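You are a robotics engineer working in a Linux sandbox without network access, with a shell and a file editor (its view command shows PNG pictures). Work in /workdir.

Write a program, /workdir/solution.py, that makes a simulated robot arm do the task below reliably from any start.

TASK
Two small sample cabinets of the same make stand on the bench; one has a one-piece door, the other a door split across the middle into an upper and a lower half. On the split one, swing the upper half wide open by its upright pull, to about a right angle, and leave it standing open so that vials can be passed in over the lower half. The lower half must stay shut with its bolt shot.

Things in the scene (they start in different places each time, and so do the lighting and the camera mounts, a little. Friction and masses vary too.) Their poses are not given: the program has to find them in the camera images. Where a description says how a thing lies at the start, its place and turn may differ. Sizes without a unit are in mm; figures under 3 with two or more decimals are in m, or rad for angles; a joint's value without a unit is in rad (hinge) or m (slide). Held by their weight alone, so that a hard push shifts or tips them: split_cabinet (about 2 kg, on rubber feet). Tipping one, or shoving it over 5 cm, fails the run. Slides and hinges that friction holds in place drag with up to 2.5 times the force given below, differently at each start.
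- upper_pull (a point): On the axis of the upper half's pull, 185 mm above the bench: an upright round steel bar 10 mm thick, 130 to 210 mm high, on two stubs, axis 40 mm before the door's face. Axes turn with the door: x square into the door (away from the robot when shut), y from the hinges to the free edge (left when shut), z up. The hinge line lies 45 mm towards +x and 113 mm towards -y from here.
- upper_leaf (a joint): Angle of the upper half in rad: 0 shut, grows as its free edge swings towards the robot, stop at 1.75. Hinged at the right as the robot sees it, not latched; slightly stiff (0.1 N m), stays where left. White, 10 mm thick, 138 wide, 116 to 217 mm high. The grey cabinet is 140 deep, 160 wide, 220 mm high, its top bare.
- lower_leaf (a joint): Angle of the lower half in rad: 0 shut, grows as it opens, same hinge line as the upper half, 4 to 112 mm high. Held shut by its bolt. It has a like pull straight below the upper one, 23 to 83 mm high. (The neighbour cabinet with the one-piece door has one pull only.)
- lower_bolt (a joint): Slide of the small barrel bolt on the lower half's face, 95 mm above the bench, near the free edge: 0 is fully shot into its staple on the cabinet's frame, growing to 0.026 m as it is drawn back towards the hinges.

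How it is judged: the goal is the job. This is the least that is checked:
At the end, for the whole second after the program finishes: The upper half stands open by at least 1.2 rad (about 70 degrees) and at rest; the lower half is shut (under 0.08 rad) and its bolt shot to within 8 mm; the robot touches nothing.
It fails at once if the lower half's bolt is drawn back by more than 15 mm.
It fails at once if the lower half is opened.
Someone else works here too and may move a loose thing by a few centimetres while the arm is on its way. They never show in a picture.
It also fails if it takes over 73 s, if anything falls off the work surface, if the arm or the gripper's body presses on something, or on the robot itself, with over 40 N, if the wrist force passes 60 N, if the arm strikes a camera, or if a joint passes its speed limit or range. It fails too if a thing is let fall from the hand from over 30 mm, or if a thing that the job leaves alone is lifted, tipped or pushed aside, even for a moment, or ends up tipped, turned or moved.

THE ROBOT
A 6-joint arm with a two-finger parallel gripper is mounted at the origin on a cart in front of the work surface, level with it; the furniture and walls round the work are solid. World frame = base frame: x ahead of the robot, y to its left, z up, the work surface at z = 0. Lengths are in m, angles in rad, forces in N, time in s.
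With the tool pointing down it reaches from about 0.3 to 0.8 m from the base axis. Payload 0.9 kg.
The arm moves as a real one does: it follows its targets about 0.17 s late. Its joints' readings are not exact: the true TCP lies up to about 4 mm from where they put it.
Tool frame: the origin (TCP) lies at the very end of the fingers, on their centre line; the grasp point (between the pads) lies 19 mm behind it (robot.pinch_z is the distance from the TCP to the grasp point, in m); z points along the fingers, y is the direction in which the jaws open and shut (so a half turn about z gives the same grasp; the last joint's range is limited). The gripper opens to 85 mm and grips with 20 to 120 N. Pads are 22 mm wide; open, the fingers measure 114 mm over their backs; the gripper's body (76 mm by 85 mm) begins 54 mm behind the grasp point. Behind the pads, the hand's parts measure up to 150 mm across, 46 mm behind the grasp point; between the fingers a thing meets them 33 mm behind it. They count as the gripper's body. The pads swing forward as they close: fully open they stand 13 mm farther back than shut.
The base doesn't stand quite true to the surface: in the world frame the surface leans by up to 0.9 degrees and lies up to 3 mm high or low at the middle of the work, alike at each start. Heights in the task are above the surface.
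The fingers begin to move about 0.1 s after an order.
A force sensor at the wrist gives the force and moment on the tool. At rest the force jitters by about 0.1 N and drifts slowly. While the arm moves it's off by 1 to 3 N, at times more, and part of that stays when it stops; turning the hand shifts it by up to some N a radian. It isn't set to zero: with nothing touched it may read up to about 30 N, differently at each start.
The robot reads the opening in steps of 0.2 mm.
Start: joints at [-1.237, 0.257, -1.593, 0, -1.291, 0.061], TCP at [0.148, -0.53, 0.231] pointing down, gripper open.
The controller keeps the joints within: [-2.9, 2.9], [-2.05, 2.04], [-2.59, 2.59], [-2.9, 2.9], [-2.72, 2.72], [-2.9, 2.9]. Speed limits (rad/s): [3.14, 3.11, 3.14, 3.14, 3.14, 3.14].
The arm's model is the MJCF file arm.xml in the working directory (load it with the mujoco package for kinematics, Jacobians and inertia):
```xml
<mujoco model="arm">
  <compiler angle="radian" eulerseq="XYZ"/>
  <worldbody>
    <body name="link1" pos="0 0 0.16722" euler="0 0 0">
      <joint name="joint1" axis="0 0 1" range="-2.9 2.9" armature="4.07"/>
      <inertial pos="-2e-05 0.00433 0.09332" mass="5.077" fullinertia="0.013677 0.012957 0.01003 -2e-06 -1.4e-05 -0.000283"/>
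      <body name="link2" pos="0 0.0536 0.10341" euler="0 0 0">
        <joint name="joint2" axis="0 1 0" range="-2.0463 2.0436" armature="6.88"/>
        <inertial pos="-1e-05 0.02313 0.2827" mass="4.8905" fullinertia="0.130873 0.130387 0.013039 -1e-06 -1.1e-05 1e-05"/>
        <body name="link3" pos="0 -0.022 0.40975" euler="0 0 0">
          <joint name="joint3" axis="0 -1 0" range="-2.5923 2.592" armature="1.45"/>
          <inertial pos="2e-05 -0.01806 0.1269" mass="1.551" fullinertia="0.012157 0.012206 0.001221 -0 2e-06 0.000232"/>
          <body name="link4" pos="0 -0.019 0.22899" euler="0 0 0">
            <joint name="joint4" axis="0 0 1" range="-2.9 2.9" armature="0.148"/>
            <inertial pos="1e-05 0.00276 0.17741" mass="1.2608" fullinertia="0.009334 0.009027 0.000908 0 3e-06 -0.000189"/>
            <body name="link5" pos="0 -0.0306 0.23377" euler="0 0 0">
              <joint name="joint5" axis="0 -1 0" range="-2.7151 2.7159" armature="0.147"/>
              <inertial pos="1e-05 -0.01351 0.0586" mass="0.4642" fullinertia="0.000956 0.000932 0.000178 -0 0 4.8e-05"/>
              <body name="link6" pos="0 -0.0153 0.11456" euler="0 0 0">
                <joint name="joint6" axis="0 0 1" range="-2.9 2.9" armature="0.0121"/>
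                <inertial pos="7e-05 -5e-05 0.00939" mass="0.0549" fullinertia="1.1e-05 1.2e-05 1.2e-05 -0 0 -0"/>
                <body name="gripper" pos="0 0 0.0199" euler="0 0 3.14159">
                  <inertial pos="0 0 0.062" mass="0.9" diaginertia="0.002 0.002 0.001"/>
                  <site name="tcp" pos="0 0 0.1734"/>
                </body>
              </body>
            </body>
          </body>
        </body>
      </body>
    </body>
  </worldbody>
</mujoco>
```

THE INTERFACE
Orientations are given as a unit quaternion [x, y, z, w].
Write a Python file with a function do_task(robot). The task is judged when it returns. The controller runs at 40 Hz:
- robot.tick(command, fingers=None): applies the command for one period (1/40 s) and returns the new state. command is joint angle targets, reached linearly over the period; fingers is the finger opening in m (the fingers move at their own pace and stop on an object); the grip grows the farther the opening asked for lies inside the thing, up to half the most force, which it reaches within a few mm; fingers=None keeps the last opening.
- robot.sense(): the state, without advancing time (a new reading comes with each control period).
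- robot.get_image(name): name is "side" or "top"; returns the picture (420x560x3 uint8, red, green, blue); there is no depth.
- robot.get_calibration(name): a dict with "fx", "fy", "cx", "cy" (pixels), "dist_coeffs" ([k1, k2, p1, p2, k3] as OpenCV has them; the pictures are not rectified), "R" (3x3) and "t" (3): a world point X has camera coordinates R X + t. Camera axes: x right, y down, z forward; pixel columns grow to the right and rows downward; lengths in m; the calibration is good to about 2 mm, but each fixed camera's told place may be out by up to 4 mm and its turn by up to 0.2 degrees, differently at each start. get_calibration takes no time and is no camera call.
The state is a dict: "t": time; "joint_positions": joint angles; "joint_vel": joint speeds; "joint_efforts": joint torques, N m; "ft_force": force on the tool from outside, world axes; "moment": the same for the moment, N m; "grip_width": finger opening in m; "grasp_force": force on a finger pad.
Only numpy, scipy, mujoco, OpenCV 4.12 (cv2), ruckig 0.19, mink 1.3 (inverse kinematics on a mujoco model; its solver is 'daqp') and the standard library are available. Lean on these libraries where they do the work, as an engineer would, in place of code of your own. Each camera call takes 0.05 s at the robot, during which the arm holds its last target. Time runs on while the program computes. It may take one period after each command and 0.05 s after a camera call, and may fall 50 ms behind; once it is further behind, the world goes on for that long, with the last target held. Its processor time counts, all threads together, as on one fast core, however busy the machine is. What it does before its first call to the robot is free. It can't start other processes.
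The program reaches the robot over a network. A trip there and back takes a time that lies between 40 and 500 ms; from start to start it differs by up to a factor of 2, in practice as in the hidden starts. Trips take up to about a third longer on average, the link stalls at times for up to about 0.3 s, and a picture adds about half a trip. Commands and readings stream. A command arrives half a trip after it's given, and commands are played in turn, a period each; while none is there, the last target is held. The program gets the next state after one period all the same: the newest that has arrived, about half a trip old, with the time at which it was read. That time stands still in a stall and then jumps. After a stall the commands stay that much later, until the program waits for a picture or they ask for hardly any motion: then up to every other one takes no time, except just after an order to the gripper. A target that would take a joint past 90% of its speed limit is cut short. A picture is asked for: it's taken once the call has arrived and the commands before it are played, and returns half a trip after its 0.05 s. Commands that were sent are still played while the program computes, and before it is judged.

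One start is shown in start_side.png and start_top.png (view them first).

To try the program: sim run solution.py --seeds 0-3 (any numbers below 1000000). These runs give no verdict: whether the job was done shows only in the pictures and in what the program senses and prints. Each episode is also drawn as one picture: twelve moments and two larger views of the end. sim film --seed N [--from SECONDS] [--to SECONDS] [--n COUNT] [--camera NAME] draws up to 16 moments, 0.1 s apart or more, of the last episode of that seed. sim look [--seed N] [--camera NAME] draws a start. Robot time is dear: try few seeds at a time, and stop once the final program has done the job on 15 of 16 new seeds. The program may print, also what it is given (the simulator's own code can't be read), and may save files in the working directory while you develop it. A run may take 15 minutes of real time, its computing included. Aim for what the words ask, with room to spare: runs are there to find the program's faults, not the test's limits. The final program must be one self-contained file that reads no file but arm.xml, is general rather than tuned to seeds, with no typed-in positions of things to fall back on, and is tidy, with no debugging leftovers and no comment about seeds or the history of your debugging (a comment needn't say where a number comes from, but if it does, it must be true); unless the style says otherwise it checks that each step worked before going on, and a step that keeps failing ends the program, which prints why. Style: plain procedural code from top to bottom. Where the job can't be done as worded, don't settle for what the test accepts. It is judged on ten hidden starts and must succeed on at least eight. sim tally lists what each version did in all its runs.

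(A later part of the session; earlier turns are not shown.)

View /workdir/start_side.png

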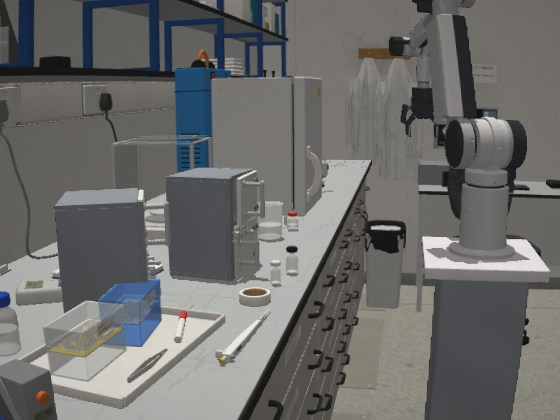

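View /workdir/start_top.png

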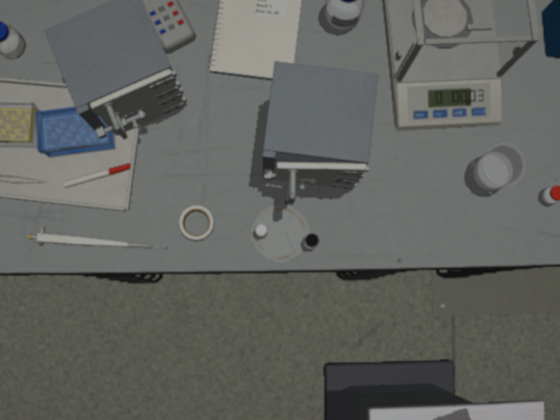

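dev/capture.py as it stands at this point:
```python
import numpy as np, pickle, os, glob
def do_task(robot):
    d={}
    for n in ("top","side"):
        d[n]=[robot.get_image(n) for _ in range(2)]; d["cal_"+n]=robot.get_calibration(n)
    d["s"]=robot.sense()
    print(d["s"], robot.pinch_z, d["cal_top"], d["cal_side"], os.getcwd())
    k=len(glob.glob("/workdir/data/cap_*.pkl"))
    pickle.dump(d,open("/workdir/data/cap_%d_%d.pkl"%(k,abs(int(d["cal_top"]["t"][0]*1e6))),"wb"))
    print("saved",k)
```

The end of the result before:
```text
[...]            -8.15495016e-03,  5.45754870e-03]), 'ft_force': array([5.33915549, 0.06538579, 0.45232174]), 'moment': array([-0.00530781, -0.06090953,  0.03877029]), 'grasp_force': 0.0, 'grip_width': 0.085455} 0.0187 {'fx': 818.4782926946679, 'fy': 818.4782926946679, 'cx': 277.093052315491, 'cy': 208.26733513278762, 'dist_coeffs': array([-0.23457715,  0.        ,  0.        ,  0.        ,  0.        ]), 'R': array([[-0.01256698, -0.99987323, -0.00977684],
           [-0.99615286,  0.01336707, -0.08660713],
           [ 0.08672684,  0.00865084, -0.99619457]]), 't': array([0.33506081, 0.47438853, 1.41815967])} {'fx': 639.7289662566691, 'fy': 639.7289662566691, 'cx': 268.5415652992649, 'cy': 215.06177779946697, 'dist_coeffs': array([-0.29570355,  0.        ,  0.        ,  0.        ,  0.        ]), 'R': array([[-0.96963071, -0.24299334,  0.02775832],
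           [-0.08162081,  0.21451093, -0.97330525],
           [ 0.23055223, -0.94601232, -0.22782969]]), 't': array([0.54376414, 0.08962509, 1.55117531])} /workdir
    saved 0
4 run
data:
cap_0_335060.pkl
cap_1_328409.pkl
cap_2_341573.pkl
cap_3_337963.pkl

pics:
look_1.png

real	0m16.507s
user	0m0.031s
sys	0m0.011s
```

```bash
cd /workdir; sim run dev/capture.py --seeds 4-11 | grep -E "^seed|saved"; cat > dev/show.py <<'E'
import pickle,glob,cv2,numpy as np
fs=sorted(glob.glob('data/cap_*'))
print(fs)
D=[pickle.load(open(f,'rb')) for f in fs]
for n in('top','side'):
    ims=[d[n][0][...,::-1] for d in D]
    cv2.imwrite(f'pics/all_{n}.png',np.vstack([np.hstack(ims[i:i+3]) for i in range(0,12,3)]))
    c=D[0]['cal_'+n]; print(-c['R'].T@c['t'])
print((D[0]['top'][0].astype(float)-D[0]['top'][1]).std())
E
python dev/show.py
```

View /workdir/pics/all_top.png

View /workdir/pics/all_side.png

```text
seed 4: ran (4.19 s)
    saved 6
seed 5: ran (4.05 s)
    saved 7
seed 6: ran (3.16 s)
    saved 4
seed 7: ran (3.7 s)
    saved 5
seed 8: ran (4.47 s)
    saved 10
seed 9: ran (3.89 s)
    saved 11
seed 10: ran (3.55 s)
    saved 8
seed 11: ran (3.11 s)
    saved 9
['data/cap_0_335060.pkl', 'data/cap_10_330306.pkl', 'data/cap_11_338691.pkl', 'data/cap_1_328409.pkl', 'data/cap_2_341573.pkl', 'data/cap_3_337963.pkl', 'data/cap_4_307727.pkl', 'data/cap_5_309329.pkl', 'data/cap_6_332297.pkl', 'data/cap_7_333199.pkl', 'data/cap_8_318477.pkl', 'data/cap_9_324910.pkl']
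[0.35378168 0.31640888 1.45712422]
[0.17693876 1.58033645 0.42554239]
0.722454283454144
```

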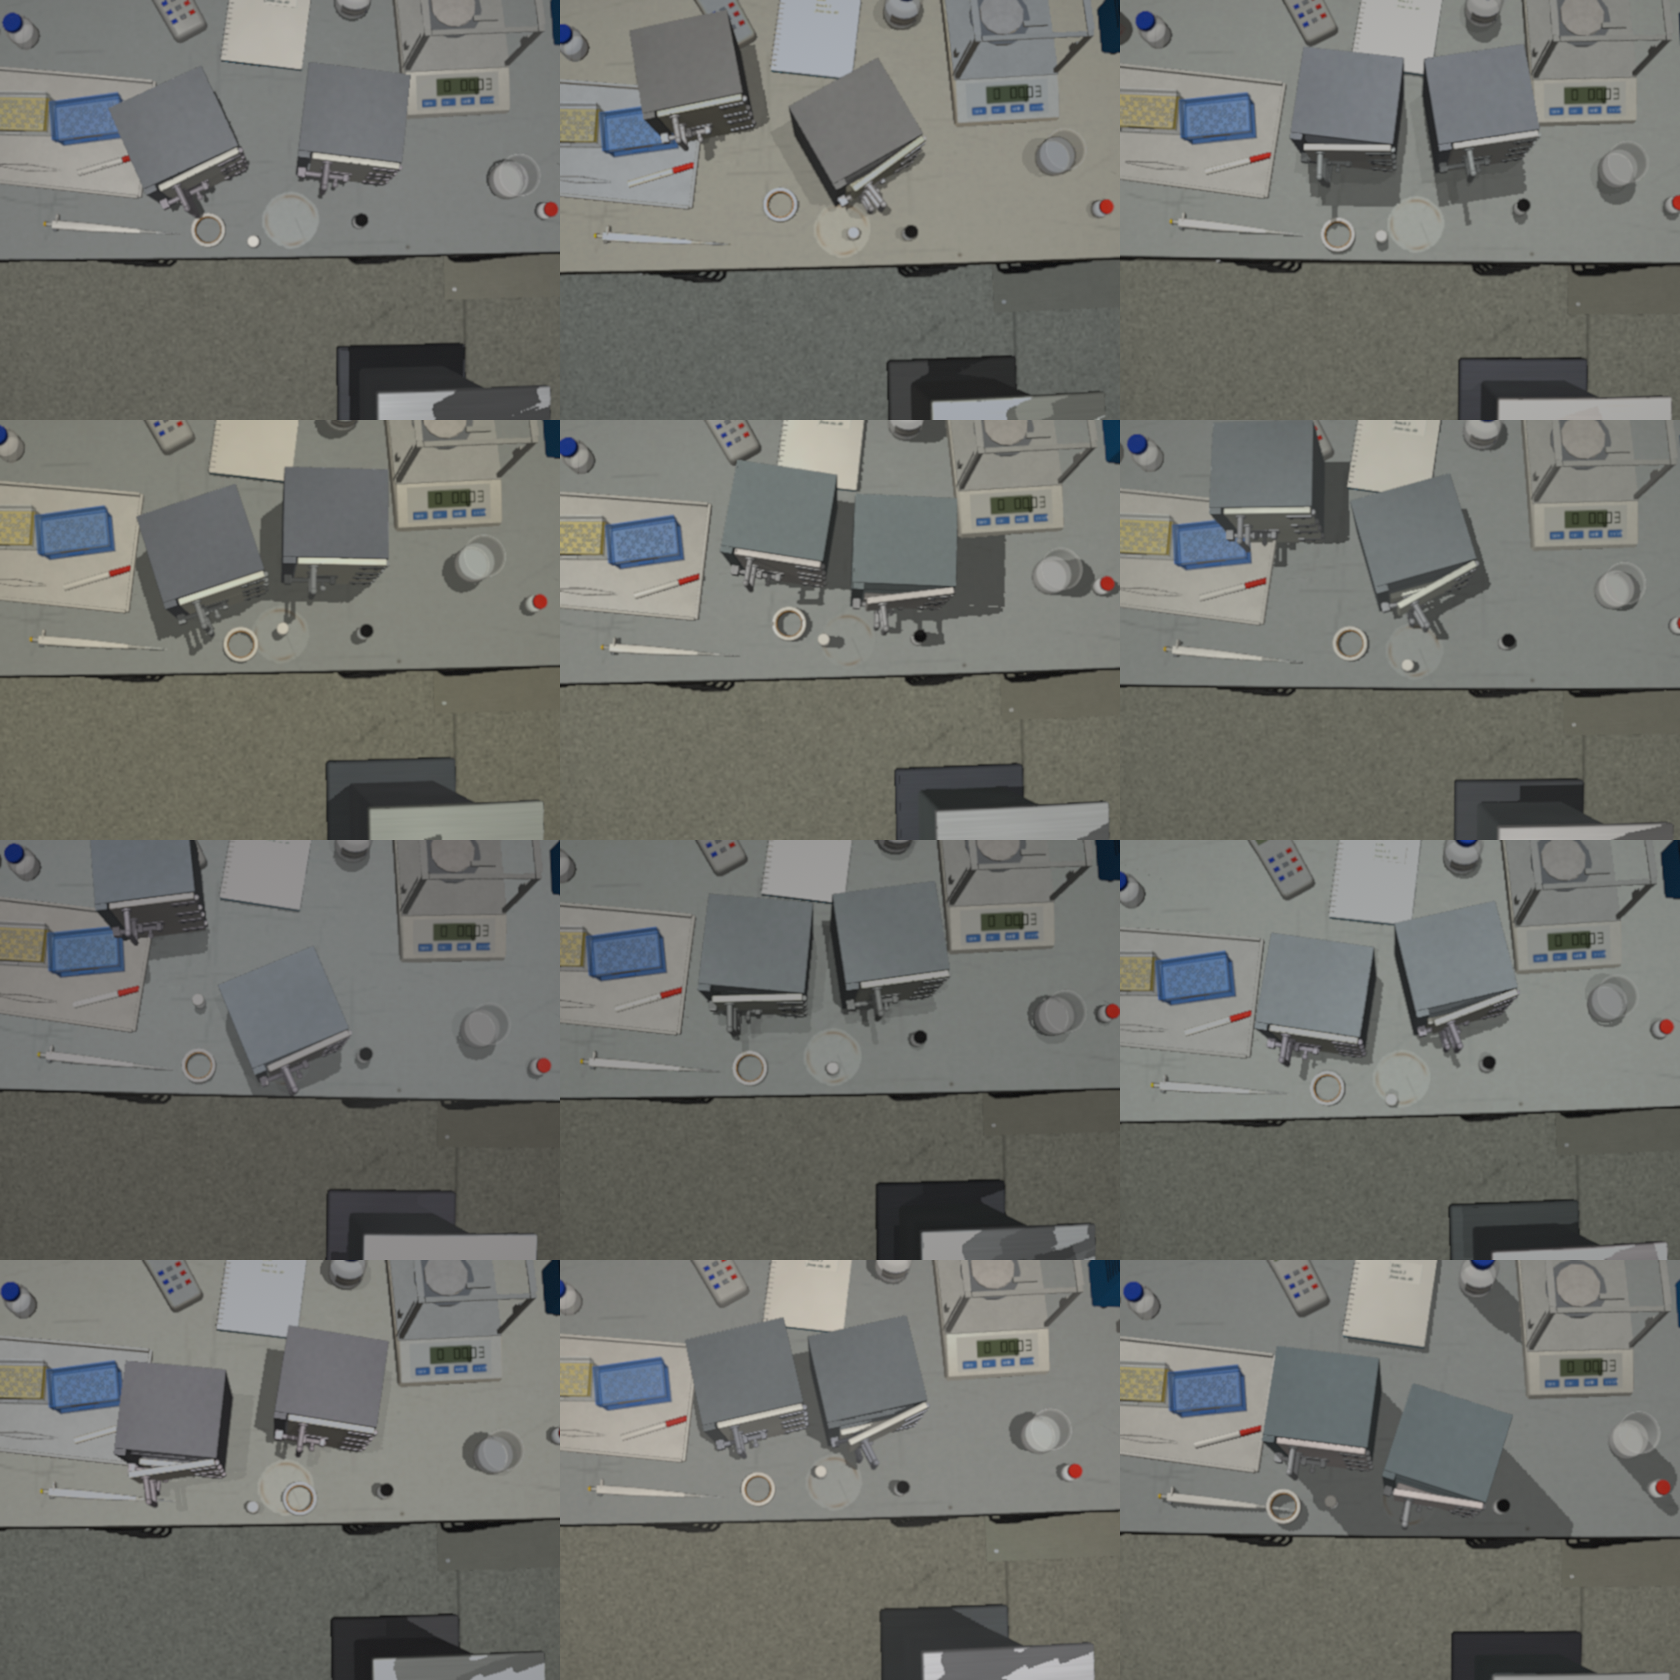

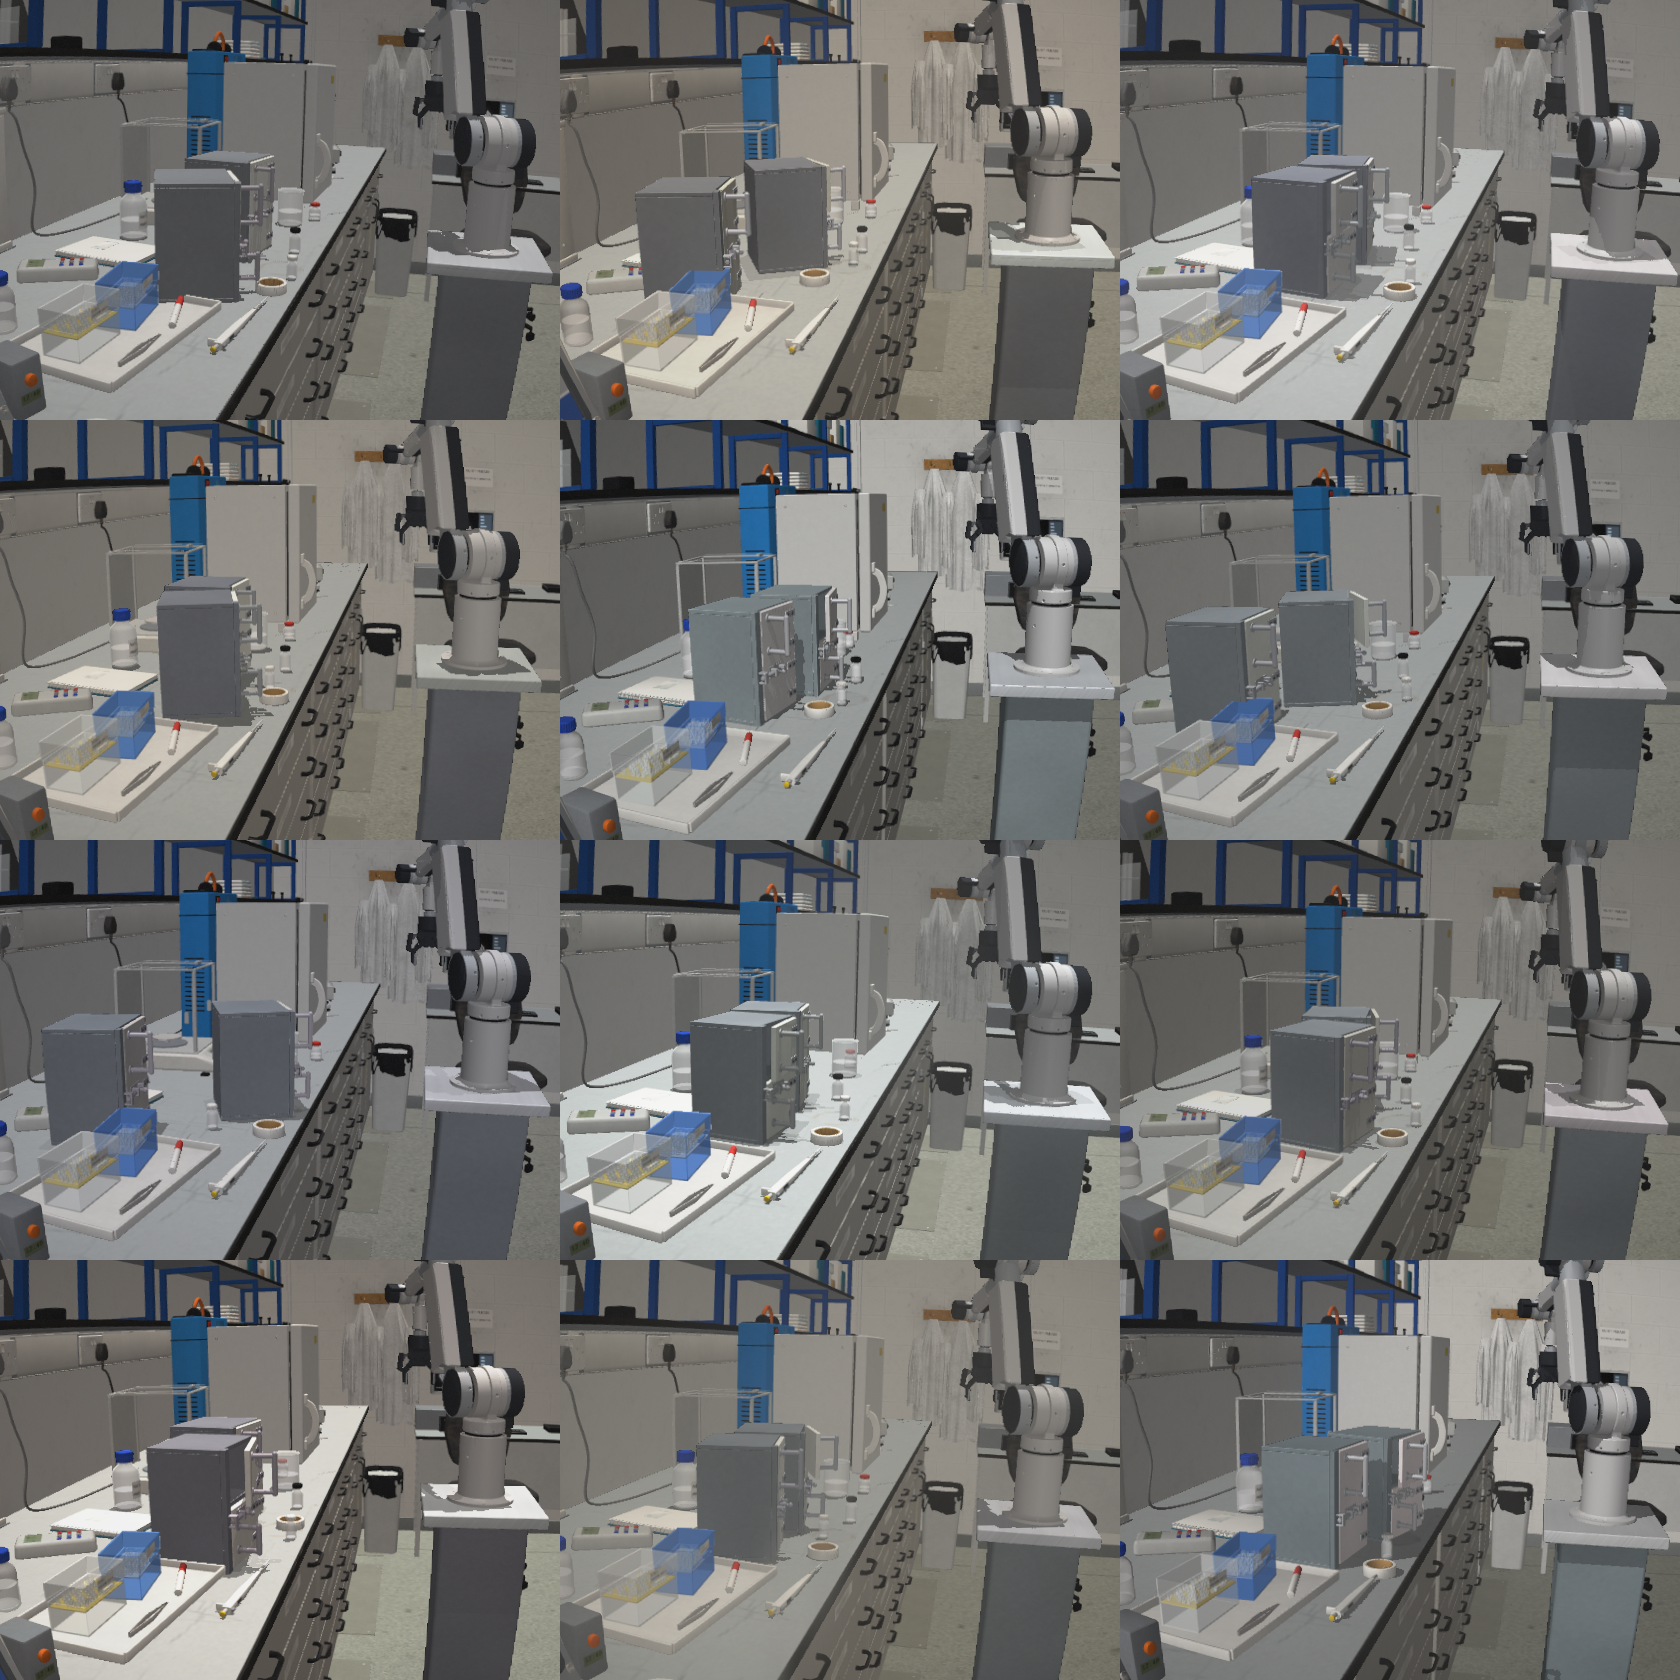

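```bash
cd /workdir; cat > dev/zoom.py <<'E'
import pickle,glob,cv2,numpy as np
fs=sorted(glob.glob('data/cap_*'))
D=[pickle.load(open(f,'rb')) for f in fs]
def up(im,s):
    im=im[...,::-1].astype(float); im=np.clip(im*255/np.percentile(im,99.7),0,255).astype(np.uint8)
    return cv2.resize(im,None,fx=s,fy=s,interpolation=cv2.INTER_CUBIC)
for k in range(2):
    ims=[up(d['top'][0][70:270,80:430],3) for d in D[6*k:6*k+6]]
    cv2.imwrite(f'pics/z_top{k}.png',np.vstack([np.hstack(ims[i:i+2]) for i in range(0,6,2)]))
ims=[up(d['side'][0][145:325,170:320],3.4) for d in D]
cv2.imwrite(f'pics/z_side.png',np.vstack([np.hstack(ims[i:i+4]) for i in range(0,12,4)]))
E
python dev/zoom.py
```

View /workdir/pics/z_top0.png

View /workdir/pics/z_top1.png

View /workdir/pics/z_side.png

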